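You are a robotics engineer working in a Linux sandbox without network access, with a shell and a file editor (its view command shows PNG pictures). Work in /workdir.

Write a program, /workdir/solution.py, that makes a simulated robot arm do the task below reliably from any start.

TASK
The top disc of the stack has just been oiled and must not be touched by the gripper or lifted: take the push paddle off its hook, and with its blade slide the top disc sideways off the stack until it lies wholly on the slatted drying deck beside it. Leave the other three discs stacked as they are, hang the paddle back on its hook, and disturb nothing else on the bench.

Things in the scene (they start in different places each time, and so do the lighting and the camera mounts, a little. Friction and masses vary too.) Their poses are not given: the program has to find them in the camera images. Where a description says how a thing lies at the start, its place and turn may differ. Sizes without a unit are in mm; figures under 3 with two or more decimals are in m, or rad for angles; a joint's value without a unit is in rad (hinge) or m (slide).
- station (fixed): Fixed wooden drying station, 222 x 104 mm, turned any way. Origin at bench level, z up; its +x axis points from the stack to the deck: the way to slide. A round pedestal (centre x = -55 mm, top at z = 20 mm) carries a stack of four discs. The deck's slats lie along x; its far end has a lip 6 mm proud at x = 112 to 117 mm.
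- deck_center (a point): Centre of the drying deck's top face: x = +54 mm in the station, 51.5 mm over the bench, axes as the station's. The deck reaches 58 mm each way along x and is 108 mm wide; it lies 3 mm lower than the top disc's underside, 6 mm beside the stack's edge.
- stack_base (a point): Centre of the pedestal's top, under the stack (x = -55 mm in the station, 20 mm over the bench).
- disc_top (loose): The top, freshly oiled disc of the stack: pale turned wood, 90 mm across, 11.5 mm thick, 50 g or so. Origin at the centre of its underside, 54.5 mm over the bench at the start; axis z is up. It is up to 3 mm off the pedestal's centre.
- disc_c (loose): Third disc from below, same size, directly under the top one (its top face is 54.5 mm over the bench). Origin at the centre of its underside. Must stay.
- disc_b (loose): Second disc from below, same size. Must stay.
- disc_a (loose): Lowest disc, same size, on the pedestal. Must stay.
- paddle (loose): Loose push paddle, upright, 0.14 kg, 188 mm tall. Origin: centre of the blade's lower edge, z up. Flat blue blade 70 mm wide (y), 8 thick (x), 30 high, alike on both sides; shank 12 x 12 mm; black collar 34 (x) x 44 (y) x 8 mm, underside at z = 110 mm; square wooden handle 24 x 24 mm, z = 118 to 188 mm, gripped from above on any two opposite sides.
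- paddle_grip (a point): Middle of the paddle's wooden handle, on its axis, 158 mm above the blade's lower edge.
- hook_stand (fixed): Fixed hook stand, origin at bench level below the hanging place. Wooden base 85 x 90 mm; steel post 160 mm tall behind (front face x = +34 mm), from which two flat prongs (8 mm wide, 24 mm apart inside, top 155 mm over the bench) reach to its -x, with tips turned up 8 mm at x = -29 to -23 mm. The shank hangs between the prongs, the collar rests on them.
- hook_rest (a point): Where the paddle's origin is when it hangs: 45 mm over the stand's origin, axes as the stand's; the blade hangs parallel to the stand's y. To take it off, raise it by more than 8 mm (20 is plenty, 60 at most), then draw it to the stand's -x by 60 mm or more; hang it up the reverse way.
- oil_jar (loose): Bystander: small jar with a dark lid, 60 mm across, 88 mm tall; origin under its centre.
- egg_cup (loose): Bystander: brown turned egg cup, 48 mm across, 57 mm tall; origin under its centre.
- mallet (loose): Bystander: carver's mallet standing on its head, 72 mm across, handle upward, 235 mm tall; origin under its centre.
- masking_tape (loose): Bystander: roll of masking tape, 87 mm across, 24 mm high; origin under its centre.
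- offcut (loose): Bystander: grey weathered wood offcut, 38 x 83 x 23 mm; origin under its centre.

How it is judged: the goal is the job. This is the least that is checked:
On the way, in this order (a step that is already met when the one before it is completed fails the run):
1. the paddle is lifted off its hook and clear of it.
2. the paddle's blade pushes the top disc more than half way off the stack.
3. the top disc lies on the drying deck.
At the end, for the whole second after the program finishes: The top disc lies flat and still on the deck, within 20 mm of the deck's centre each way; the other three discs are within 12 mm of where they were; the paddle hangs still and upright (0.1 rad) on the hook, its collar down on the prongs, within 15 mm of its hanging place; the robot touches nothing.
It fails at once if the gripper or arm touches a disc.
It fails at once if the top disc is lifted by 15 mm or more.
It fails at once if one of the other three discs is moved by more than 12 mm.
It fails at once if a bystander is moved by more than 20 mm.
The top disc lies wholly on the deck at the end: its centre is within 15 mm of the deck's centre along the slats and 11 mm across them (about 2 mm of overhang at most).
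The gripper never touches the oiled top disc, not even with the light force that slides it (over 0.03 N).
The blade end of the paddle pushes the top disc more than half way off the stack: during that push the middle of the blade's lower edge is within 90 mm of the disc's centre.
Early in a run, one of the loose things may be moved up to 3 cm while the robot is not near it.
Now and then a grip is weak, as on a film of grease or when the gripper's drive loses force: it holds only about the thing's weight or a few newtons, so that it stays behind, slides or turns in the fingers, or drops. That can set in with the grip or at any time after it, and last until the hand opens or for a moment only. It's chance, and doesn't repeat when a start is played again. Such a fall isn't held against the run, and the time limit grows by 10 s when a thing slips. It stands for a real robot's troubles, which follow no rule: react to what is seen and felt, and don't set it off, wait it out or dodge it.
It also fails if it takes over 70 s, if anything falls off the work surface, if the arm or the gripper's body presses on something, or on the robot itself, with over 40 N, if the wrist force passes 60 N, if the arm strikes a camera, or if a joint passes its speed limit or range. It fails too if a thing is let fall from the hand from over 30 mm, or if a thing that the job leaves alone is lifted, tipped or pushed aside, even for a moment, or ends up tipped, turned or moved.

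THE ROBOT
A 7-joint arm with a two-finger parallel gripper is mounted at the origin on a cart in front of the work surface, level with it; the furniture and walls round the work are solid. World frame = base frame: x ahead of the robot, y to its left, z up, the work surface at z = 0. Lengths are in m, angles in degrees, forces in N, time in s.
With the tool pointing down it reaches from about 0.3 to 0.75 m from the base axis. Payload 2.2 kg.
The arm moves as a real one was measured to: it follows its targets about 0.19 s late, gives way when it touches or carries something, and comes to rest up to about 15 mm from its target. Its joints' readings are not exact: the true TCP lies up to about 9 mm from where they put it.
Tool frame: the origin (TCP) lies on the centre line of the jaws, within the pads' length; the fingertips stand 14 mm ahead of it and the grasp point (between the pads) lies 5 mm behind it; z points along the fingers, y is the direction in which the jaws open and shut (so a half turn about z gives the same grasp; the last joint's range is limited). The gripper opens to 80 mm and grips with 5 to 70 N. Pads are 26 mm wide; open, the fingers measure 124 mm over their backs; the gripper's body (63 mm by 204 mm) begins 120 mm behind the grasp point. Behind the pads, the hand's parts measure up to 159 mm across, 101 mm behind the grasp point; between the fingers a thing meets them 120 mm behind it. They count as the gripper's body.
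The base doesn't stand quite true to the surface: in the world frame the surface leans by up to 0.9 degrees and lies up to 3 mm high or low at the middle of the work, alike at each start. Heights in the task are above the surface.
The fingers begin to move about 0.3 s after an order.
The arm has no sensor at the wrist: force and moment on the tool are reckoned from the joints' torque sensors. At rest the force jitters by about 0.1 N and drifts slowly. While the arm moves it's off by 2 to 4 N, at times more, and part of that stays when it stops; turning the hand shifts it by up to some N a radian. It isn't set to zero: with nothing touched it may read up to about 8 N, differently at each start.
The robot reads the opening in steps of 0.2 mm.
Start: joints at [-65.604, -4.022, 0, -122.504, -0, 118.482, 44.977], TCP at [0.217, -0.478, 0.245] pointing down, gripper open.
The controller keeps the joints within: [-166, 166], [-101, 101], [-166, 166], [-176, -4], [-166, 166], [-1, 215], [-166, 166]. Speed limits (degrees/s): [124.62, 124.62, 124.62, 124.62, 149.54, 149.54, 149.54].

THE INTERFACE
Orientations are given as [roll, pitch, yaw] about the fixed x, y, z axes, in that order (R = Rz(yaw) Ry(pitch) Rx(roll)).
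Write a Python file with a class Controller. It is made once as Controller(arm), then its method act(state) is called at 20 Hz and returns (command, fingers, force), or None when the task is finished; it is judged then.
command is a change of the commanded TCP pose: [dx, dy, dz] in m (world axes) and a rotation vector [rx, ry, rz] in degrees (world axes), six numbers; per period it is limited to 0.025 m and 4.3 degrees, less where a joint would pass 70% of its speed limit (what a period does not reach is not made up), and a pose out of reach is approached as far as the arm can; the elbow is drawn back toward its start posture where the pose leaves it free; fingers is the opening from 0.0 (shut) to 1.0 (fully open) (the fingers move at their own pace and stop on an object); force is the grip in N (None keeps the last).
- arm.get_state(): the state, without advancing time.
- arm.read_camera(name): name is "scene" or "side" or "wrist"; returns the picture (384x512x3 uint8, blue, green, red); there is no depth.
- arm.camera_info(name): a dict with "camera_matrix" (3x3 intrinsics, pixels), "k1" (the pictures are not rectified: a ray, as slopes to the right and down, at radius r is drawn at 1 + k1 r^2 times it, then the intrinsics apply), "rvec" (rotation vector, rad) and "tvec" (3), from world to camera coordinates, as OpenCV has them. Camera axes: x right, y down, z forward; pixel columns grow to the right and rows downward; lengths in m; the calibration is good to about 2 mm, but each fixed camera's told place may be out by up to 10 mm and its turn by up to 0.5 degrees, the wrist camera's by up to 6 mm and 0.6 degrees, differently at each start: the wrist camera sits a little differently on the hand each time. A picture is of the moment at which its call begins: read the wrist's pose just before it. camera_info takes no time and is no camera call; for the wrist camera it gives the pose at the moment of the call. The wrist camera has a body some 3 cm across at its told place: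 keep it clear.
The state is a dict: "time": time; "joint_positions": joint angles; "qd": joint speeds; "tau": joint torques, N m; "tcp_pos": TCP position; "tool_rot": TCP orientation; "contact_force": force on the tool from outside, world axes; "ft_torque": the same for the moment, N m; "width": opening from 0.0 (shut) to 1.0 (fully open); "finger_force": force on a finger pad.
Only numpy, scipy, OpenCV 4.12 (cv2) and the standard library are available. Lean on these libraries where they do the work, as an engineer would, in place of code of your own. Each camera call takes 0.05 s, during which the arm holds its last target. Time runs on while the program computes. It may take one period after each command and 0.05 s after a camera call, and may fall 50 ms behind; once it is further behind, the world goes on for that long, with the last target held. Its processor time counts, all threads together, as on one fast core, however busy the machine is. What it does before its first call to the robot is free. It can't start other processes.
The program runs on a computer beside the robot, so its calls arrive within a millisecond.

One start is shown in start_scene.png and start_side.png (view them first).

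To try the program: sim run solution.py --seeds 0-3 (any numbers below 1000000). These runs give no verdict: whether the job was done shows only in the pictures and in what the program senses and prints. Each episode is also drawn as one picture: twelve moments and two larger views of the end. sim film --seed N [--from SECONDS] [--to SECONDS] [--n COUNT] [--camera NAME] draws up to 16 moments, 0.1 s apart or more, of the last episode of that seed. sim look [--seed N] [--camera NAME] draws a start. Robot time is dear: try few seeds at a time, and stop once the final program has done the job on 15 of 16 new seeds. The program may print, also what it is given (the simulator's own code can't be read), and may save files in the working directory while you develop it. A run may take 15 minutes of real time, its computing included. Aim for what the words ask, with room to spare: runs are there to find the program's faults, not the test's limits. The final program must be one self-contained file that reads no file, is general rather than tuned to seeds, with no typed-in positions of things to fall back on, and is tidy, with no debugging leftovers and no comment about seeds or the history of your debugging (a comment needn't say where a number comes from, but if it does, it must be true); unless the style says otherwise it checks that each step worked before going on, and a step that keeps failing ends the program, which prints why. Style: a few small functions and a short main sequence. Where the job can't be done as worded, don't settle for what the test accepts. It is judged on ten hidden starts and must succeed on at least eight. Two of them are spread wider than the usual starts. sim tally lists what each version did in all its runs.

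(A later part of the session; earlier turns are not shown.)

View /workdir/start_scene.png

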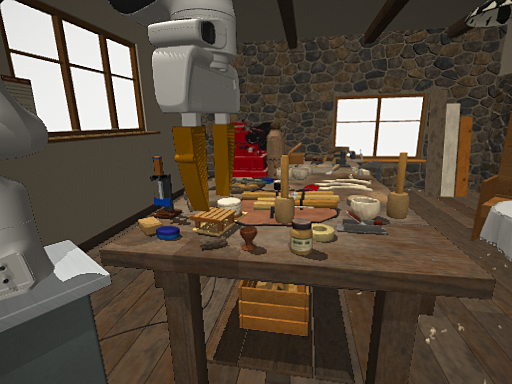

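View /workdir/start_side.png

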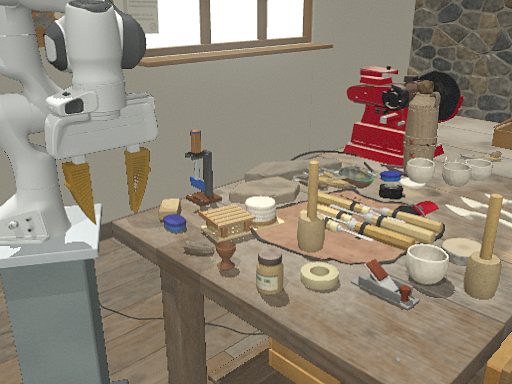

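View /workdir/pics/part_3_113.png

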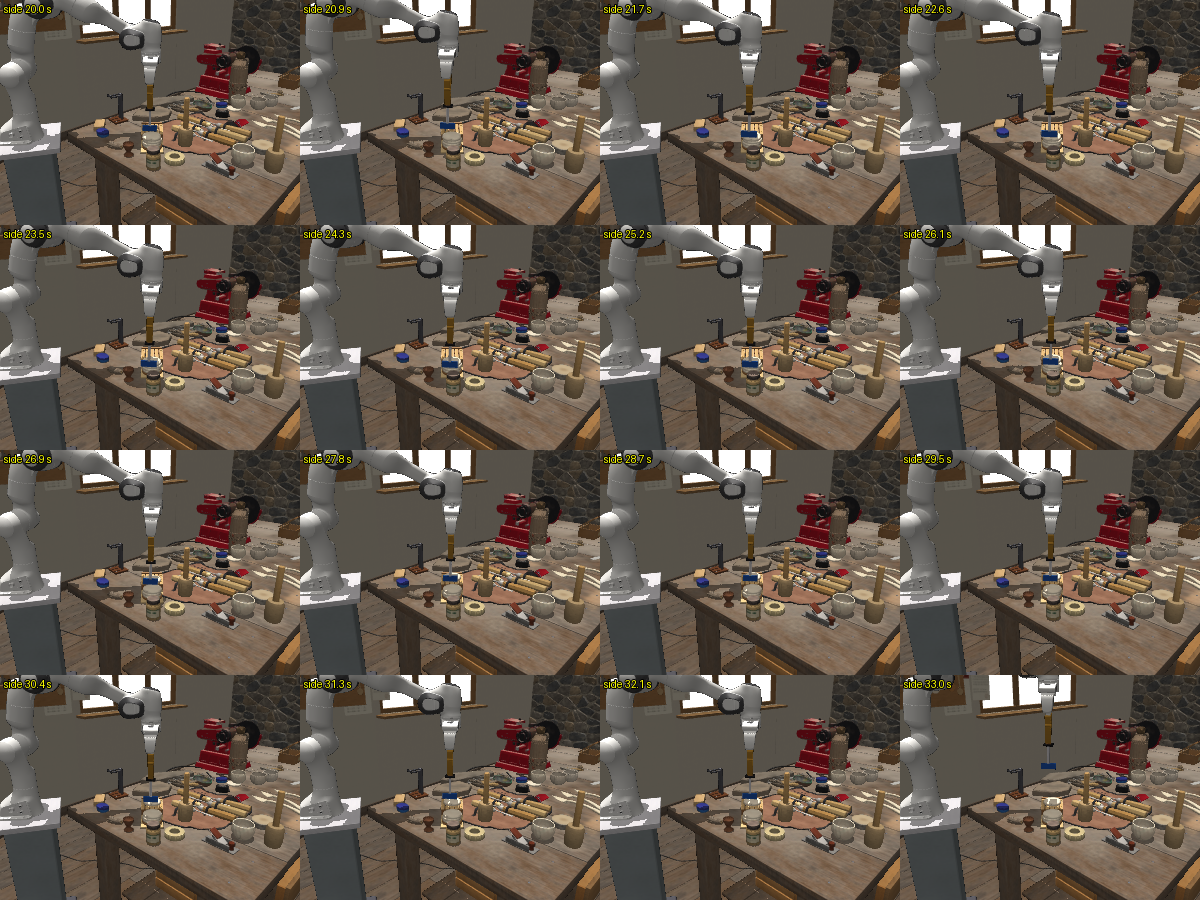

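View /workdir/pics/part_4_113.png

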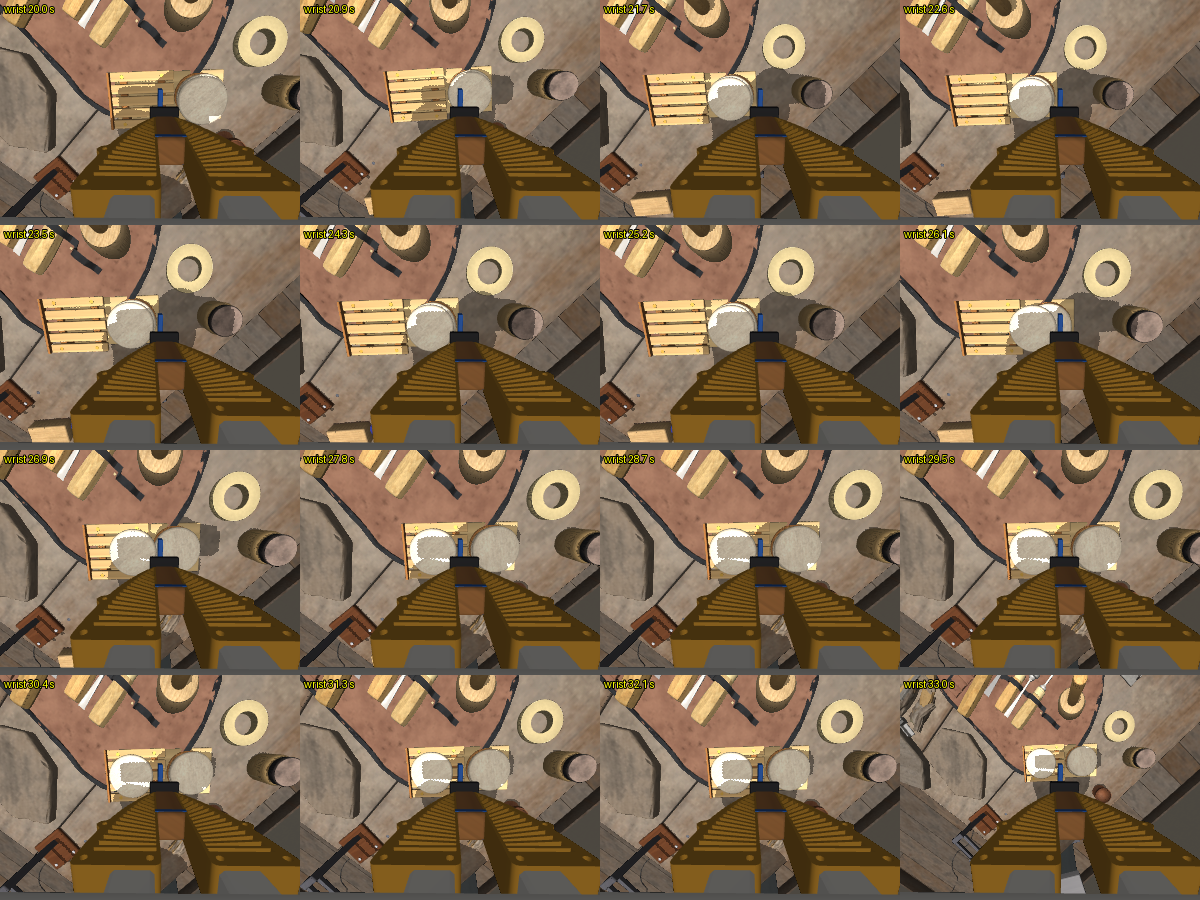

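```bash
cd /workdir && cat dev/an.py | head -40; python3 - <<'E'
from dev.an import *
import glob,numpy as np
for f in sorted(glob.glob('data/run_*'))[-34:]:
    try: L=load(f.split('_')[1][:-4])
    except Exception as e: print(f,e); continue
    T=np.array([t['trim'] for t in L['ticks']]); n=np.linalg.norm(T[:,:3],axis=1)*1e3; r=np.linalg.norm(T[:,3:],axis=1)
    print(f,len(T),'trim max %.1f med-last-half %.1f sat%.2f | rot max %.1f'%(n.max(),np.median(n[len(n)//2:]),(n>19.9).mean(),r.max()))
E
```

```text
import sys; sys.path.insert(0,'/workdir')
from dev.u import *
import solution as S
from solution import *
from dev.t1 import draw,tool
np.set_printoptions(precision=1,suppress=True,linewidth=220)
U=np.array([1e3,1e3,1e3,1,1,1])
def load(k=-1):
    import os
    p=sorted(glob.glob('/workdir/data/run_*'))[k] if isinstance(k,int) else glob.glob('/workdir/data/run_*%s*'%k)[0]; L={}
    for q in sorted(glob.glob(p+'/*')) if os.path.isdir(p) else [p]:
        f=open(q,'rb')
        try:
            while 1:
                for a,b in pickle.load(f).items(): L.setdefault(a,[]).extend(b)
        except Exception: pass
    return L
def view(L,f):
    t=f['tool']; bl=[] if t is None else [(FINGER,t@shift(yaw=y)@shift(y=f['width']*40)) for y in (0,180)]
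    return View(L['imgs'][f['n']],dict(camera_matrix=f['K'],k1=f['k1']),f['cam'],bl)
def fits(L,all=True):
    for k,f in enumerate(L['fits']):
        if f['tool'] is None or (not all and f['by']=='watch_paddle'): continue
        if not all and any(g['n']==f['n'] and g['name']==f['name'] and g['sup']>f['sup'] for g in L['fits'][max(0,k-9):k+9]): continue
        ex=difference(inv(GRASP@inv(f['tool'])@f['pose']@shift(z=GRIP_Z))@np.eye(4),np.eye(4)) if 0 else difference(GRASP@inv(f['tool'])@f['pose']@shift(z=GRIP_Z),shift(z=GRIP_Z))*U if f['name']=='PADDLE' else ''
        print(k,'%.2f'%f['t'],f['by'],f['name'],'%.2f'%f['sup'],difference(f['pose'],f['guess'])*U,ex)
def ticks(L,a,b,n=1):
    for k in L['ticks'][::n]:
        st=k['st']
        if a<=st['time']<=b: print('%.2f'%st['time'],k['where'][-3:-1],st['tcp_pos']*1e3,difference(tool(st),k['goal'])*U,'trim',k['trim'][:3]*1e3,'F',st['contact_force'],'%.1f %.1f'%(st['width']*80,st['finger_force']))
def sheet(L,ks,n=2,crop=(0,384,0,512),z=2):
    ims=[]
    for k in ks:
        f=L['fits'][k]; v=view(L,f); im=draw(v,[(getattr(S,g['name']),g['pose']) for g in L['fits'] if g['n']==f['n']],z)[crop[0]*z:crop[1]*z,crop[2]*z:crop[3]*z].copy()
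        cv2.putText(im,'%d t%.1f'%(k,f['t']),(5,20),0,.6,(255,255,255),2); ims.append(im)
    cv2.imwrite('/workdir/m0.png',grid(ims,n))
def summary(L):
    W=[f for f in L['fits'] if f['by']=='watch_paddle']
    fits(L,False)
    if W:
data/run_1799214120667.pkl 674 trim max 18.3 med-last-half 8.7 sat0.00 | rot max 4.0
data/run_1799214887040.pkl 659 trim max 17.1 med-last-half 7.4 sat0.00 | rot max 4.0
data/run_1799214887041.pkl 624 trim max 20.0 med-last-half 14.3 sat0.04 | rot max 4.0
data/run_1799214887095.pkl 571 trim max 18.2 med-last-half 9.8 sat0.00 | rot max 3.7
data/run_1799214887191.pkl 656 trim max 20.0 med-last-half 8.6 sat0.01 | rot max 4.0
data/run_1799215063805.pkl 570 trim max 20.0 med-last-half 19.3 sat0.21 | rot max 4.0
data/run_1799215063812.pkl 605 trim max 20.0 med-last-half 18.5 sat0.32 | rot max 4.0
data/run_1799215063892.pkl 628 trim max 15.4 med-last-half 8.6 sat0.00 | rot max 4.0
data/run_1799215064030.pkl 598 trim max 20.0 med-last-half 19.1 sat0.20 | rot max 4.0
data/run_1799215144201.pkl 679 trim max 20.0 med-last-half 13.5 sat0.01 | rot max 4.0
data/run_1799215144992.pkl 591 trim max 16.4 med-last-half 8.6 sat0.00 | rot max 3.5
data/run_1799215161679.pkl 681 trim max 19.2 med-last-half 7.5 sat0.00 | rot max 4.0
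data/run_1799215195212.pkl 586 trim max 18.5 med-last-half 7.6 sat0.00 | rot max 4.0
data/run_1799215386064.pkl 257 trim max 13.6 med-last-half 9.9 sat0.00 | rot max 3.5
data/run_1799215386072.pkl 736 trim max 18.1 med-last-half 7.5 sat0.00 | rot max 4.0
data/run_1799215386098.pkl 747 trim max 20.0 med-last-half 7.4 sat0.01 | rot max 4.0
data/run_1799215386252.pkl 724 trim max 15.9 med-last-half 7.2 sat0.00 | rot max 4.0
data/run_1799215652331.pkl 813 trim max 20.0 med-last-half 20.0 sat0.55 | rot max 4.0
data/run_1799215652361.pkl 736 trim max 15.8 med-last-half 8.0 sat0.00 | rot max 4.0
data/run_1799215652363.pkl 655 trim max 15.9 med-last-half 6.7 sat0.00 | rot max 4.0
data/run_1799215652444.pkl 442 trim max 20.0 med-last-half 8.6 sat0.01 | rot max 3.5
data/run_1799215869437.pkl 872 trim max 20.0 med-last-half 6.4 sat0.00 | rot max 3.5
data/run_1799215869647.pkl 752 trim max 20.0 med-last-half 11.2 sat0.00 | rot max 4.0
data/run_1799215869680.pkl 845 trim max 17.5 med-last-half 7.6 sat0.00 | rot max 3.9
```

```bash
cd /workdir && python3 - <<'E'
from dev.an import *
lim=np.array([124.62]*4+[149.54]*3)
for id in ('5652331','5063812','5063805'):
    L=load(id); print(id)
    for i,k in enumerate(L['ticks']):
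        st=k['st']
        if i%12==0 and st['time']<34:
            qd=np.max([abs(np.array(j['st']['qd']))/lim for j in L['ticks'][i:i+12]],0)
            print('%.1f'%st['time'],[w.split(':')[0] for w in k['where'][1:3]],st['tcp_pos']*1e3,'err',(difference(tool(st),k['goal'])*U).round(0),'trim',k['trim']*U,'qd j%d %.2f'%(qd.argmax()+1,qd.max()), 'q7 %.0f'%st['joint_positions'][6])
E
```

```text
5652331
0.1 ['survey', 'move'] [ 216.7 -477.8  243.3] err [-2. -1. -3. -0. -0.  0.] trim [-0.  0. -0.  0.  0. -0.] qd j4 0.29 q7 45
0.7 ['survey', 'move'] [ 266.6 -456.8  326.5] err [-12. -11. -28.  -1.   0.  -0.] trim [ 2.4  2.2  7.   0.1 -0.1 -0.7] qd j7 0.29 q7 50
1.2 ['survey', 'move'] [ 320.4 -410.9  370.2] err [-56. -42. -21.   0.   0. -22.] trim [ 5.9  4.7  4.3  1.2 -0.2  0.5] qd j7 0.37 q7 42
1.9 ['survey', 'wait'] [ 446.9 -308.6  419.8] err [-3.  1. -0.  0. -1. -4.] trim [ 8.7  1.9  6.5  1.3 -0.   3.2] qd j7 0.22 q7 14
2.8 ['survey', 'move'] [ 460.  -296.8  420.9] err [ 10. -82.   1.   1.   0.   3.] trim [0.4 2.2 4.4 0.4 0.5 1.5] qd j7 0.35 q7 9
3.4 ['survey', 'move'] [460.8 -32.9 428.2] err [ 11. -52.   8.  -0.   0.   2.] trim [-6.2 10.2  2.1 -0.2 -0.1 -1. ] qd j7 0.33 q7 34
4.3 ['take_paddle', 'inspect_hook'] [443.5  30.7 419. ] err [-6. -3. 10. -0.  0. -7.] trim [-1.7  5.3 -1.7  1.1 -0.9 -1.1] qd j7 0.47 q7 43
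4.9 ['take_paddle', 'inspect_hook'] [452.1  52.  360.6] err [  3.  -8.  39.   1.   0. -23.] trim [ 1.6 -0.5 -7.6  0.5 -0.7  1.5] qd j7 0.50 q7 18
5.5 ['take_paddle', 'inspect_hook'] [446.9  73.2 271.5] err [-2. -2.  1.  1.  0. -5.] trim [ 0.8 -1.8 -4.4 -0.2 -0.9  3.9] qd j7 0.26 q7 -23
6.3 ['take_paddle', 'close_on'] [449.   74.4 266.4] err [-0. -1. 23.  0. -0.  2.] trim [ 4.  -1.7  0.4 -0.7 -1.   1.7] qd j6 0.18 q7 -28
6.9 ['take_paddle', 'close_on'] [448.8  76.  189. ] err [-0. -1.  4.  0.  0.  0.] trim [ 2.3 -0.6 -7.1 -0.9 -0.9 -0.5] qd j6 0.10 q7 -27
7.5 ['take_paddle', 'close_on'] [450.1  77.  179.4] err [ 1.  0. -6.  0.  0. -0.] trim [ 2.  -1.1  3.4 -0.8 -1.3 -0.5] qd j2 0.02 q7 -26
8.1 ['take_paddle', 'close_on'] [452.2  77.3 186. ] err [ 3.  1.  1.  0. -1.  0.] trim [-2.6 -2.   5.6 -1.  -0.3 -0.3] qd j6 0.01 q7 -26
8.7 ['take_paddle', 'close_on'] [448.   76.3 184.8] err [-1. -0. -0.  0.  0.  0.] trim [-3.7 -2.3  5.3 -1.1  0.2 -0.4] qd j1 0.01 q7 -26
9.3 ['take_paddle', 'move'] [447.8  76.3 184.8] err [-1. -0. -1. -0.  0.  0.] trim [-3.5 -2.2  5.4 -1.1  0.1 -0.5] qd j6 0.08 q7 -25
10.4 ['take_paddle', 'move'] [449.6  75.8 213.2] err [ 0. -0.  1. -0. -0.  0.] trim [-1.5 -1.9 10.9 -1.  -0.1 -0.6] qd j4 0.06 q7 -25
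11.2 ['take_paddle', 'move'] [434.1  80.4 213.2] err [18. -2.  1. -0.  1. -0.] trim [-5.5 -1.8  7.  -1.  -0.3 -0.5] qd j2 0.12 q7 -24
12.4 ['take_paddle', 'move'] [415.4  81.3 215.1] err [-1. -1. 17. -0.  0.  0.] trim [-5.8 -0.6  6.9 -0.5 -0.4 -0.6] qd j6 0.02 q7 -23
13.2 ['take_paddle', 'move'] [413.9  80.8 211.7] err [-3. -1.  0. -0. -0. -0.] trim [-5.6 -0.4  6.9 -0.2  0.1 -0.5] qd j2 0.02 q7 -23
13.8 ['take_paddle', 'move'] [412.5  80.4 210.2] err [-9. -2. 19. -1. -0. -1.] trim [-1.2  1.4  4.8 -0.1  0.3 -0.3] qd j2 0.07 q7 -23
14.4 ['take_paddle', 'move'] [420.1  80.7 191.6] err [-1. -1.  0. -0.  0. -0.] trim [ 4.9  3.3 -0.1  0.6 -0.7  1. ] qd j6 0.02 q7 -25
15.0 ['take_paddle', 'move'] [422.6  80.7 191.7] err [ 1. -1. -1. -0. -0.  0.] trim [ 4.8  3.5 -0.2  0.9 -0.6  0.7] qd j2 0.05 q7 -25
16.0 ['take_paddle', 'move'] [421.3  81.  205.1] err [ 5.  0. -6.  0. -1.  1.] trim [-0.1  4.5  6.3  0.9 -0.1 -0.3] qd j6 0.03 q7 -25
16.8 ['take_paddle', 'move'] [411.8  81.9 213. ] err [25. -5.  2.  0.  0. -0.] trim [-5.   5.5  8.8  0.7  0.1 -1. ] qd j6 0.12 q7 -24
17.5 ['take_paddle', 'move'] [374.6  87.5 234.9] err [ -6.  -0. -68.   0.  -0.  -0.] trim [-8.5  5.   8.4  0.6 -0.5 -0.8] qd j4 0.27 q7 -22
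18.3 ['slide_disc', 'gauge_deck'] [392.1  64.1 330.6] err [-58.  77.   5.   1.  -0. -15.] trim [-2.5  1.6  9.4  0.1  0.7  0.3] qd j7 0.58 q7 -30
19.0 ['slide_disc', 'gauge_deck'] [ 511.8 -114.1  332.1] err [-33.  34.   4.  -0.  -0.  -8.] trim [ 5.  -6.1  8.2 -0.4  0.7  2.9] qd j7 0.27 q7 -84
19.8 ['slide_disc', 'gauge_deck'] [ 533.3 -134.   251.8] err [-11.  14.  30.  -1.   2.  -2.] trim [ 11.2 -13.2   4.1   0.2  -0.2   4. ] qd j6 0.17 q7 -93
20.5 ['slide_disc', 'gauge_deck'] [ 537.7 -138.9  221.3] err [-7.  9. -1. -0.  1. -2.] trim [ 12.9 -15.    2.9   0.4  -1.    3.9] qd j3 0.04 q7 -95
21.3 ['slide_disc', 'gauge_deck'] [ 538.2 -139.   220.6] err [-6.  9. -2. -0.  1. -2.] trim [ 12.4 -15.5   2.6   0.3  -1.    3.9] qd j1 0.03 q7 -95
22.4 ['slide_disc', 'gauge_deck'] [ 536.  -138.1  211.6] err [-8. 10.  5. -0.  0. -2.] trim [ 12.3 -15.7   1.6   0.2  -1.    3.9] qd j3 0.02 q7 -95
23.2 ['slide_disc', 'gauge_deck'] [ 535.5 -137.2  196.2] err [-9. 11.  5. -0.  0. -2.] trim [ 12.7 -15.4   0.9   0.1  -0.9   3.9] qd j2 0.06 q7 -95
24.0 ['slide_disc', 'move'] [ 537.1 -134.4  200.1] err [  1.   3. -29.  -0.  -0.   0.] trim [ 12.2 -15.6   2.3   0.1  -0.7   3.9] qd j7 0.17 q7 -94
24.7 ['slide_disc', 'stroke'] [ 483.9 -181.2  225.9] err [39. 39. -3.  1.  0. -4.] trim [  6.6 -18.2   4.9  -0.3  -0.1   4. ] qd j7 0.16 q7 -99
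25.5 ['slide_disc', 'stroke'] [ 426.7 -217.9  228.7] err [-9. 11. -0.  1.  0. -3.] trim [  7.  -18.4   3.7  -0.6  -0.4   3.9] qd j3 0.02 q7 -106
26.2 ['slide_disc', 'stroke'] [ 427.2 -216.7  228.4] err [-9. 12. -1.  1.  1. -2.] trim [  9.1 -17.6   2.5  -0.8  -0.6   3.9] qd j6 0.07 q7 -106
27.0 ['slide_disc', 'stroke'] [ 426.2 -216.7  217.1] err [-10.  12.  15.   0.   0.  -2.] trim [ 10.3 -17.1   1.1  -0.7  -0.7   3.9] qd j6 0.07 q7 -106
27.7 ['slide_disc', 'stroke'] [ 425.4 -217.1  199.3] err [-10.  11.  -2.  -0.   1.  -2.] trim [ 11.5 -16.3   0.9  -0.3  -0.8   3.9] qd j1 0.01 q7 -106
28.5 ['slide_disc', 'stroke'] [ 425.2 -217.5  199.4] err [-11.  11.  -2.  -0.   1.  -2.] trim [ 12.4 -15.6   1.5  -0.1  -0.9   3.9] qd j3 0.02 q7 -106
29.2 ['slide_disc', 'stroke'] [ 428.1 -212.8  199.6] err [-17.   9.  -1.   0.   0.  -2.] trim [ 13.  -15.1   1.7  -0.   -1.    3.9] qd j3 0.05 q7 -106
30.0 ['slide_disc', 'stroke'] [ 448.8 -196.   199. ] err [-28.   2.  -1.  -0.   0.  -1.] trim [ 14.3 -13.9   1.7  -0.1  -1.    3.9] qd j4 0.06 q7 -105
30.7 ['slide_disc', 'stroke'] [ 492.  -165.7  197.6] err [-24.   3.  -2.  -0.  -0.  -1.] trim [ 15.5 -12.6   1.7   0.1  -0.8   3.9] qd j4 0.06 q7 -100
31.5 ['slide_disc', 'stroke'] [ 521.7 -148.4  196.1] err [-11.   8.  -3.  -0.  -0.  -1.] trim [ 15.  -13.    2.5   0.3   0.    4. ] qd j4 0.03 q7 -98
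32.2 ['slide_disc', 'stroke'] [ 527.  -145.   196.5] err [-7. 10. -2.  0.  0. -1.] trim [ 13.9 -14.    3.1   0.2   0.1   4. ] qd j4 0.00 q7 -97
33.0 ['slide_disc', 'stroke'] [ 527.1 -144.6  196.5] err [-7. 10. -2.  0.  0. -1.] trim [ 12.9 -14.9   3.4  -0.    0.1   4. ] qd j3 0.01 q7 -97
33.7 ['slide_disc', 'stroke'] [ 525.9 -148.1  197.6] err [ -3.  11. -11.   0.   0.  -1.] trim [ 11.7 -15.6   4.5  -0.1  -0.    4. ] qd j6 0.10 q7 -97
5063812
0.1 ['survey', 'move'] [ 216.7 -477.8  243.3] err [-2. -1. -3. -0. -0. -0.] trim [ 0.  0. -0.  0.  0.  0.] qd j4 0.29 q7 45
0.7 ['survey', 'move'] [ 266.6 -456.8  326.5] err [-12. -11. -28.  -1.   0.  -0.] trim [ 2.4  2.2  7.   0.1 -0.1 -0.7] qd j7 0.29 q7 50
1.2 ['survey', 'move'] [ 320.5 -410.9  370.2] err [-56. -42. -21.   0.   0. -22.] trim [ 5.9  4.7  4.3  1.2 -0.2  0.5] qd j7 0.37 q7 42
1.9 ['survey', 'wait'] [ 446.9 -308.6  419.8] err [-3.  1. -0.  0. -1. -4.] trim [ 8.7  1.9  6.5  1.3 -0.   3.2] qd j7 0.22 q7 14
2.8 ['survey', 'move'] [ 460.  -296.8  420.9] err [ 10. -82.   1.   1.   0.   3.] trim [0.4 2.2 4.3 0.4 0.5 1.5] qd j7 0.35 q7 9
3.4 ['survey', 'move'] [460.8 -32.9 428.2] err [ 11. -52.   8.  -0.   0.   2.] trim [-6.2 10.2  2.1 -0.2 -0.1 -1. ] qd j7 0.33 q7 34
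4.3 ['take_paddle', 'inspect_hook'] [443.7  30.2 418.8] err [-14.   7.  21.  -0.   0.   6.] trim [-1.8  5.  -2.   1.1 -0.9 -1.5] qd j7 0.52 q7 44
4.9 ['take_paddle', 'inspect_hook'] [484.9   2.8 309.1] err [-12.  17.  32.   1.  -0.  14.] trim [ 3.6  0.  -8.6  0.5 -0.4 -2.9] qd j7 0.53 q7 77
5.5 ['take_paddle', 'inspect_hook'] [502.2 -18.2 260. ] err [  2.  -2. -10.   0.   0.  -3.] trim [ 3.9 -2.8 -0.3 -0.8 -1.1 -2.4] qd j1 0.06 q7 96
6.3 ['take_paddle', 'close_on'] [502.3 -16.1 268.1] err [ 3. -1. 25. -0. -0. -2.] trim [-1.2 -2.7  3.9 -0.8 -0.7  0.2] qd j6 0.18 q7 96
6.9 ['take_paddle', 'close_on'] [496.  -11.3 192.4] err [-4. -0.  5.  0.  0. -0.] trim [ 1.6 -2.4 -5.1 -0.5 -0.8  1.5] qd j6 0.10 q7 95
7.5 ['take_paddle', 'close_on'] [499.8 -10.8 182.1] err [-0.  0. -5.  0. -0.  0.] trim [ 4.2 -2.4  4.2 -0.6 -1.1  1. ] qd j3 0.03 q7 95
8.1 ['take_paddle', 'close_on'] [503.4 -11.  187.7] err [ 3. -0.  0.  0. -1.  0.] trim [-0.  -2.2  7.6 -0.7 -0.2  0.2] qd j1 0.02 q7 95
8.7 ['take_paddle', 'close_on'] [499.8 -11.1 187.8] err [-0. -0.  0.  0.  0.  0.] trim [-1.3 -2.2  7.5 -0.8  0.3 -0.5] qd j1 0.02 q7 96
9.3 ['take_paddle', 'move'] [499.7 -11.  188.1] err [-0. -0. -0. -0.  0. -0.] trim [-1.3 -2.1  7.4 -0.8  0.3 -0.6] qd j6 0.09 q7 96
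10.2 ['take_paddle', 'move'] [503.7 -15.5 219. ] err [ 1. -2.  1. -0. -0.  0.] trim [-0.7 -1.1 12.2 -0.5  0.1 -0.7] qd j4 0.07 q7 97
11.0 ['take_paddle', 'move'] [492.4 -25.  218.7] err [35. 22.  0. -0.  1. -1.] trim [-4.9 -0.4  7.4  0.  -0.1 -0.3] qd j4 0.16 q7 97
11.7 ['take_paddle', 'move'] [440.8 -54.8 243.2] err [ -5.  -0. -68.   0.  -1.  -0.] trim [-7.5 -2.6  8.8 -0.3 -0.9  1.1] qd j7 0.34 q7 91
12.5 ['slide_disc', 'gauge_deck'] [451.3 -89.3 338.2] err [-39.  90.   7.  -0.  -1. -21.] trim [-1.5 -5.2  9.4 -0.4  0.8  1.6] qd j7 0.58 q7 78
13.2 ['slide_disc', 'gauge_deck'] [ 509.6 -250.1  330.6] err [-11.  11.  31.  -1.   1.  -3.] trim [  5.1 -13.4   7.9  -0.1   0.9   3.9] qd j6 0.21 q7 26
14.0 ['slide_disc', 'gauge_deck'] [ 516.2 -256.3  221.6] err [-4.  5. -2. -0.  1. -1.] trim [  9.  -17.8   1.9   0.5  -0.9   3.9] qd j6 0.05 q7 22
14.9 ['slide_disc', 'gauge_deck'] [ 520.5 -258.   222.5] err [ 0.  3.  3. -0.  0. -1.] trim [  8.  -17.7   4.6   0.4  -1.1   3.8] qd j4 0.02 q7 22
15.6 ['slide_disc', 'gauge_deck'] [ 517.6 -255.8  210.9] err [-3.  5.  7.  0.  0. -1.] trim [  7.9 -18.1   3.2   0.1  -0.8   3.9] qd j4 0.02 q7 22
16.4 ['slide_disc', 'gauge_deck'] [ 517.8 -253.9  196.8] err [-3.  7.  8.  0.  0. -1.] trim [  8.2 -18.1   2.   -0.1  -0.6   4. ] qd j6 0.08 q7 22
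17.1 ['slide_disc', 'stroke'] [ 521.3 -244.9  227.5] err [  1. -22.  -6.   0.  -1.  -0.] trim [  6.  -18.    6.2  -0.4   0.2   3.9] qd j7 0.18 q7 23
17.9 ['slide_disc', 'stroke'] [ 531.5 -112.3  233.7] err [2. 6. 1. 0. 1. 0.] trim [ -0.8 -17.1   6.9  -1.1   0.4   3.8] qd j6 0.08 q7 36
18.6 ['slide_disc', 'stroke'] [ 519.9 -109.5  209.1] err [-9.  9.  4. -0.  0. -0.] trim [  3.3 -19.6   2.   -1.1  -0.6   3.8] qd j6 0.04 q7 36
19.4 ['slide_disc', 'stroke'] [ 522.  -110.5  204.6] err [-7.  8. -1. -0. -0. -0.] trim [  7.9 -18.3   1.   -0.7  -0.5   3.9] qd j1 0.00 q7 36
20.1 ['slide_disc', 'stroke'] [ 522.  -110.2  203.6] err [-7.  9. -2. -0.  0. -0.] trim [ 10.4 -17.    1.8  -0.5  -0.5   3.9] qd j3 0.02 q7 36
20.9 ['slide_disc', 'stroke'] [ 523.3 -120.2  203.7] err [-5. 20. -1. -0. -0. -1.] trim [ 10.6 -16.9   2.   -0.2  -0.4   4. ] qd j7 0.05 q7 36
21.6 ['slide_disc', 'stroke'] [ 522.4 -160.2  202.7] err [-4. 27. -1. -0. -0. -1.] trim [  9.1 -17.7   2.1   0.1  -0.1   4. ] qd j7 0.05 q7 32
22.4 ['slide_disc', 'stroke'] [ 521.4 -210.5  201.3] err [-3. 18. -2. -0. -0. -1.] trim [  8.2 -18.1   2.6   0.5   0.3   4. ] qd j4 0.03 q7 27
23.1 ['slide_disc', 'stroke'] [ 520.5 -233.2  201.5] err [-3.  8. -1. -0.  0. -1.] trim [  8.3 -17.9   3.2   0.8   0.2   3.9] qd j1 0.01 q7 25
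23.9 ['slide_disc', 'stroke'] [ 520.7 -235.8  201.9] err [-3.  5. -1. -0. -0. -1.] trim [  9.1 -17.5   3.5   0.9   0.1   3.9] qd j3 0.01 q7 25
24.6 ['slide_disc', 'stroke'] [ 521.3 -235.8  202. ] err [-3.  5. -1. -0. -0. -1.] trim [  9.4 -17.3   3.5   0.9   0.2   3.9] qd j6 0.04 q7 25
25.4 ['slide_disc', 'stroke'] [ 524.8 -231.   209.2] err [  1.   2. -29.  -0.   0.  -1.] trim [  7.9 -17.    6.9   0.8   0.1   3.9] qd j6 0.10 q7 25
26.4 ['hang_paddle', 'move'] [ 522.9 -229.2  247.3] err [ -1.   2. -52.  -0.   0.  -0.] trim [  5.9 -17.2   8.4   0.7   0.    3.9] qd j6 0.20 q7 25
27.1 ['hang_paddle', 'move'] [ 521.1 -216.5  339.4] err [ 29. -57.   7.   0.   0.  17.] trim [  5.2 -16.    7.2   0.7   0.3   3.4] qd j7 0.58 q7 29
27.9 ['hang_paddle', 'move'] [445.8 -53.1 337.9] err [ 0.  1. 17. -0.  2.  4.] trim [ -1.7 -11.    2.9   0.5  -0.3   0.9] qd j6 0.28 q7 85
28.6 ['hang_paddle', 'move'] [439.8 -56.7 225.6] err [-7. -1.  7.  0.  0. -1.] trim [  4.3 -10.3  -5.1   0.9  -1.3   1.3] qd j6 0.14 q7 89
29.4 ['hang_paddle', 'move'] [445.6 -52.7 212.4] err [-1.  3. -6.  1. -0. -0.] trim [  8.6 -12.2   4.2   0.1  -1.1   1.9] qd j6 0.02 q7 89
30.1 ['hang_paddle', 'move'] [448.5 -55.3 218.6] err [ 1. -0.  0.  0. -1.  0.] trim [  4.5 -15.8   7.4  -0.6   0.3   1.9] qd j4 0.12 q7 89
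30.9 ['hang_paddle', 'move'] [473.2 -33.  221.7] err [-23. -15.   3.   0.  -0.  -0.] trim [  9.5 -13.6   4.2  -0.6   0.9   1.9] qd j4 0.14 q7 93
31.6 ['hang_paddle', 'move'] [506.4 -11.7 210.9] err [ 4.  2.  5.  0.  1. -0.] trim [  8.4 -15.2   3.1  -0.7   0.5   1.9] qd j6 0.03 q7 97
32.4 ['hang_paddle', 'move'] [505.2 -13.6 202.7] err [ 3.  0. -4.  0.  1. -0.] trim [  3.5 -16.1   3.5  -0.9  -1.3   2.1] qd j4 0.02 q7 97
33.1 ['hang_paddle', 'touch_down'] [500.7 -13.8 201.6] err [-2. -0.  7. -0. -0. -0.] trim [  3.  -16.1   4.9  -0.8  -1.3   2.3] qd j2 0.03 q7 97
33.9 ['hang_paddle', 'touch_down'] [500.7 -13.7 189.4] err [-2. -0. 10. -0. -0.  0.] trim [  7.7 -15.8   4.9  -0.7  -0.9   2.3] qd j2 0.02 q7 97
5063805
0.1 ['survey', 'move'] [ 216.7 -477.8  243.3] err [-2. -1. -3. -0.  0.  0.] trim [ 0.  0. -0.  0. -0. -0.] qd j4 0.29 q7 45
0.7 ['survey', 'move'] [ 266.6 -456.8  326.5] err [-12. -11. -28.  -1.   0.  -0.] trim [ 2.4  2.2  6.9  0.1 -0.1 -0.7] qd j7 0.29 q7 50
1.2 ['survey', 'move'] [ 320.4 -410.9  370.2] err [-56. -42. -21.   0.   0. -22.] trim [ 5.9  4.7  4.2  1.2 -0.2  0.5] qd j7 0.37 q7 42
1.9 ['survey', 'wait'] [ 446.9 -308.6  419.8] err [-3.  1. -0.  0. -1. -4.] trim [ 8.7  1.9  6.5  1.3 -0.   3.2] qd j7 0.22 q7 14
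2.8 ['survey', 'move'] [ 460.  -296.8  420.9] err [ 10. -82.   1.   1.   0.   3.] trim [0.4 2.2 4.3 0.4 0.5 1.5] qd j7 0.35 q7 9
3.4 ['survey', 'move'] [460.8 -32.9 428.2] err [ 11. -52.   8.  -0.   0.   2.] trim [-6.2 10.2  2.1 -0.2 -0.1 -1. ] qd j7 0.33 q7 34
4.3 ['take_paddle', 'inspect_hook'] [443.5  30.4 419. ] err [-7.  2.  9. -0.  0. -7.] trim [-1.7  5.1 -1.7  1.1 -0.9 -1.1] qd j7 0.51 q7 43
4.9 ['take_paddle', 'inspect_hook'] [452.4  23.7 371.8] err [  2.  10.  35.   1.   0. -23.] trim [ 1.9 -2.  -6.3  0.4 -0.7  1.5] qd j7 0.55 q7 17
5.5 ['take_paddle', 'inspect_hook'] [449.7   3.6 282.4] err [-2.  1.  7.  1.  0. -9.] trim [-0.2 -2.2 -5.6 -0.1 -0.8  3.9] qd j7 0.44 q7 -32
6.3 ['take_paddle', 'close_on'] [450.5   1.8 268.9] err [-1. -0.  8.  0.  0.  2.] trim [ 3.  -2.3 -0.7 -0.9 -1.   2.3] qd j6 0.19 q7 -45
6.9 ['take_paddle', 'close_on'] [453.8   2.7 209.8] err [-0. -4. 20.  0.  0.  1.] trim [ 1.8 -0.2 -7.9 -1.2 -0.7 -0.2] qd j6 0.17 q7 -44
7.5 ['take_paddle', 'close_on'] [454.6   7.1 178.3] err [ 1.  1. -8. -0.  0. -0.] trim [ 2.4  0.7  0.6 -1.1 -1.3 -0.4] qd j2 0.02 q7 -42
8.1 ['take_paddle', 'close_on'] [457.1   7.1 186. ] err [ 3.  1.  0. -0. -1. -0.] trim [-1.  -0.5  6.5 -0.9 -0.5 -0.2] qd j6 0.02 q7 -42
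8.7 ['take_paddle', 'close_on'] [452.9   6.4 185.4] err [-1. -0. -1. -0. -0. -0.] trim [-2.8 -0.9  6.2 -0.6  0.3  0.1] qd j6 0.01 q7 -42
9.3 ['take_paddle', 'close_on'] [452.8   6.4 185.8] err [-1. -0. -0. -0.  0. -0.] trim [-2.8 -0.9  6.2 -0.5  0.3  0.5] qd j6 0.10 q7 -42
10.2 ['take_paddle', 'move'] [455.8   6.  212.7] err [ 1.  0. -1.  0. -0.  1.] trim [-0.6 -1.1 11.5 -0.6  0.1  0.2] qd j4 0.12 q7 -42
10.9 ['take_paddle', 'move'] [440.9   5.7 214.3] err [42. -2.  1.  0.  1. -0.] trim [-5.7 -1.   7.9 -0.8 -0.3 -0.6] qd j2 0.23 q7 -41
11.7 ['take_paddle', 'move'] [376.4   7.2 240.7] err [ -8.  -2. -65.  -0.  -0.  -0.] trim [-8.9  0.6  7.9 -0.5 -0.9 -0.6] qd j7 0.39 q7 -40
12.4 ['slide_disc', 'gauge_deck'] [398.1 -20.9 333.4] err [-70.  73.  10.   0.  -1. -19.] trim [-1.7 -0.7  9.1 -0.1  0.5  0.5] qd j7 0.58 q7 -52
13.2 ['slide_disc', 'gauge_deck'] [ 510.  -153.7  320.3] err [-16.  10.  30.  -1.   1.  -3.] trim [ 7.1 -6.5  7.5 -0.3  0.3  3.2] qd j6 0.24 q7 -100
13.9 ['slide_disc', 'gauge_deck'] [ 521.2 -160.8  212.1] err [-5.  3. -2. -0.  1. -0.] trim [ 12.8 -10.8   1.4   0.5  -1.5   3.7] qd j6 0.05 q7 -104
14.8 ['slide_disc', 'gauge_deck'] [ 525.2 -162.7  209.1] err [-1.  1.  8.  0. -0. -0.] trim [ 15.  -12.5   2.3   0.4  -1.4   3.7] qd j1 0.03 q7 -105
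15.6 ['slide_disc', 'gauge_deck'] [ 525.9 -163.3  194.1] err [ 0.  0.  9. -0.  0. -0.] trim [ 15.2 -12.7   2.3   0.4  -1.4   3.7] qd j6 0.09 q7 -105
16.4 ['slide_disc', 'stroke'] [ 532.6 -162.3  226.4] err [-15. -20.  -4.  -0.  -1.   0.] trim [ 13.1 -12.1   7.5   0.4  -0.6   3.7] qd j4 0.26 q7 -105
17.1 ['slide_disc', 'stroke'] [616.6 -65.9 232.6] err [-11.  -0.   3.   0.  -0.   0.] trim [17.7 -8.4  3.9  0.3  0.6  2.2] qd j4 0.18 q7 -95
17.9 ['slide_disc', 'stroke'] [628.8 -62.2 205.4] err [ 1.  3.  3.  0.  1. -0.] trim [ 13.6 -14.6   0.6  -0.3  -0.6   2.4] qd j6 0.05 q7 -94
18.6 ['slide_disc', 'stroke'] [629.7 -64.1 200. ] err [ 2.  1. -3.  0. -0. -0.] trim [  8.4 -17.1   6.2  -0.9  -1.4   3.2] qd j2 0.02 q7 -94
19.4 ['slide_disc', 'stroke'] [626.  -64.7 202.6] err [ 1.  3.  0.  0. -0. -0.] trim [  7.8 -17.6   5.6  -1.1  -1.    3.7] qd j4 0.05 q7 -94
20.1 ['slide_disc', 'stroke'] [616.4 -75.4 201.6] err [ 8.  9. -1.  0.  0. -1.] trim [  5.9 -18.2   5.9  -0.9  -1.    3.7] qd j4 0.08 q7 -94
20.9 ['slide_disc', 'stroke'] [ 583.7 -109.   201.4] err [11. 10.  0. -0.  0. -1.] trim [  3.9 -18.4   5.9  -0.6  -1.2   3.8] qd j4 0.08 q7 -98
21.6 ['slide_disc', 'stroke'] [ 550.  -140.4  201. ] err [ 4.  4.  0. -0.  0. -0.] trim [  5.7 -16.6   5.7  -0.4  -1.3   3.8] qd j4 0.04 q7 -102
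22.4 ['slide_disc', 'stroke'] [ 538.6 -151.8  200.3] err [-1. -0. -0.  0.  0. -0.] trim [  8.3 -16.    5.3  -0.3  -1.3   3.8] qd j3 0.02 q7 -103
23.1 ['slide_disc', 'stroke'] [ 540.1 -148.7  203.2] err [ -4.  -2. -16.  -0.  -0.   0.] trim [ 12.  -13.5   7.6  -0.3  -1.3   3.8] qd j6 0.11 q7 -103
24.1 ['hang_paddle', 'move'] [ 544.2 -144.6  244.7] err [-1.  1. -8.  0. -0.  0.] trim [ 10.1 -12.6   9.6  -0.1  -0.    3. ] qd j4 0.21 q7 -103
24.8 ['hang_paddle', 'move'] [ 545.4 -142.9  336.5] err [ 16. -13.   9.   0.  -0.   4.] trim [  8.8 -12.7  10.9  -0.3   0.1   2.7] qd j7 0.56 q7 -103
25.6 ['hang_paddle', 'move'] [433.4 -21.1 336.6] err [ 48. -29.  11.   0.   1.  13.] trim [ 0.3 -8.8  6.9 -0.5 -0.4  0.6] qd j7 0.58 q7 -60
26.3 ['hang_paddle', 'move'] [375.    6.4 277.4] err [-10.  -2.  54.  -1.   0.  -2.] trim [ 3.1 -8.4 -1.1  0.7 -0.9  1.1] qd j6 0.28 q7 -43
27.1 ['hang_paddle', 'move'] [379.1  11.3 208.5] err [-6.  3. -5.  1. -0. -1.] trim [11.7 -9.1  0.4  0.3 -1.3  3.1] qd j5 0.02 q7 -43
27.8 ['hang_paddle', 'move'] [385.4   9.6 212.9] err [-3.  1. -1.  0. -1.  0.] trim [ 14.7 -13.    3.9  -0.7  -0.3   3.6] qd j2 0.17 q7 -43
28.6 ['hang_paddle', 'move'] [429.5   7.7 215.9] err [-22.   2.   2.   0.  -0.   1.] trim [ 16.6 -11.    1.7  -0.8   0.5   2.5] qd j2 0.17 q7 -43
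29.3 ['hang_paddle', 'move'] [457.4   7.8 205.1] err [ 2.  2.  3.  0.  1. -0.] trim [ 14.5 -13.4   1.3  -1.1  -0.6   2.2] qd j6 0.02 q7 -41
30.1 ['hang_paddle', 'move'] [457.3   5.9 198.6] err [ 2.  0. -3.  0.  0. -0.] trim [  9.2 -14.1   3.5  -1.1  -1.4   2.4] qd j4 0.03 q7 -41
30.8 ['hang_paddle', 'touch_down'] [453.1   5.5 196.1] err [-2. -0.  7. -0. -0.  0.] trim [  8.9 -14.    4.3  -1.1  -1.4   2.4] qd j2 0.03 q7 -41
31.6 ['hang_paddle', 'touch_down'] [453.8   5.5 185.8] err [-1. -0. 13. -0. -0. -0.] trim [ 13.1 -13.6   4.3  -1.1  -0.9   2.3] qd j4 0.01 q7 -41
32.3 ['hang_paddle', 'inspect_hook'] [456.    6.1 186.7] err [ 1.  0.  1.  0. -1.  0.] trim [ 13.2 -13.5   4.3  -1.1   0.    2.3] qd j6 0.02 q7 -41
32.9 ['hang_paddle', 'inspect_hook'] [457.    6.3 188.3] err [ 2.  1.  3.  0. -0. -0.] trim [ 13.2 -13.5   4.3  -1.1   0.9   2.2] qd j6 0.22 q7 -41
33.5 ['hang_paddle', 'inspect_hook'] [461.9   5.8 243.6] err [  7.  -1. -27.  -1.   1.  -1.] trim [  9.4 -13.9   8.   -0.8  -0.    2.8] qd j6 0.18 q7 -41
```

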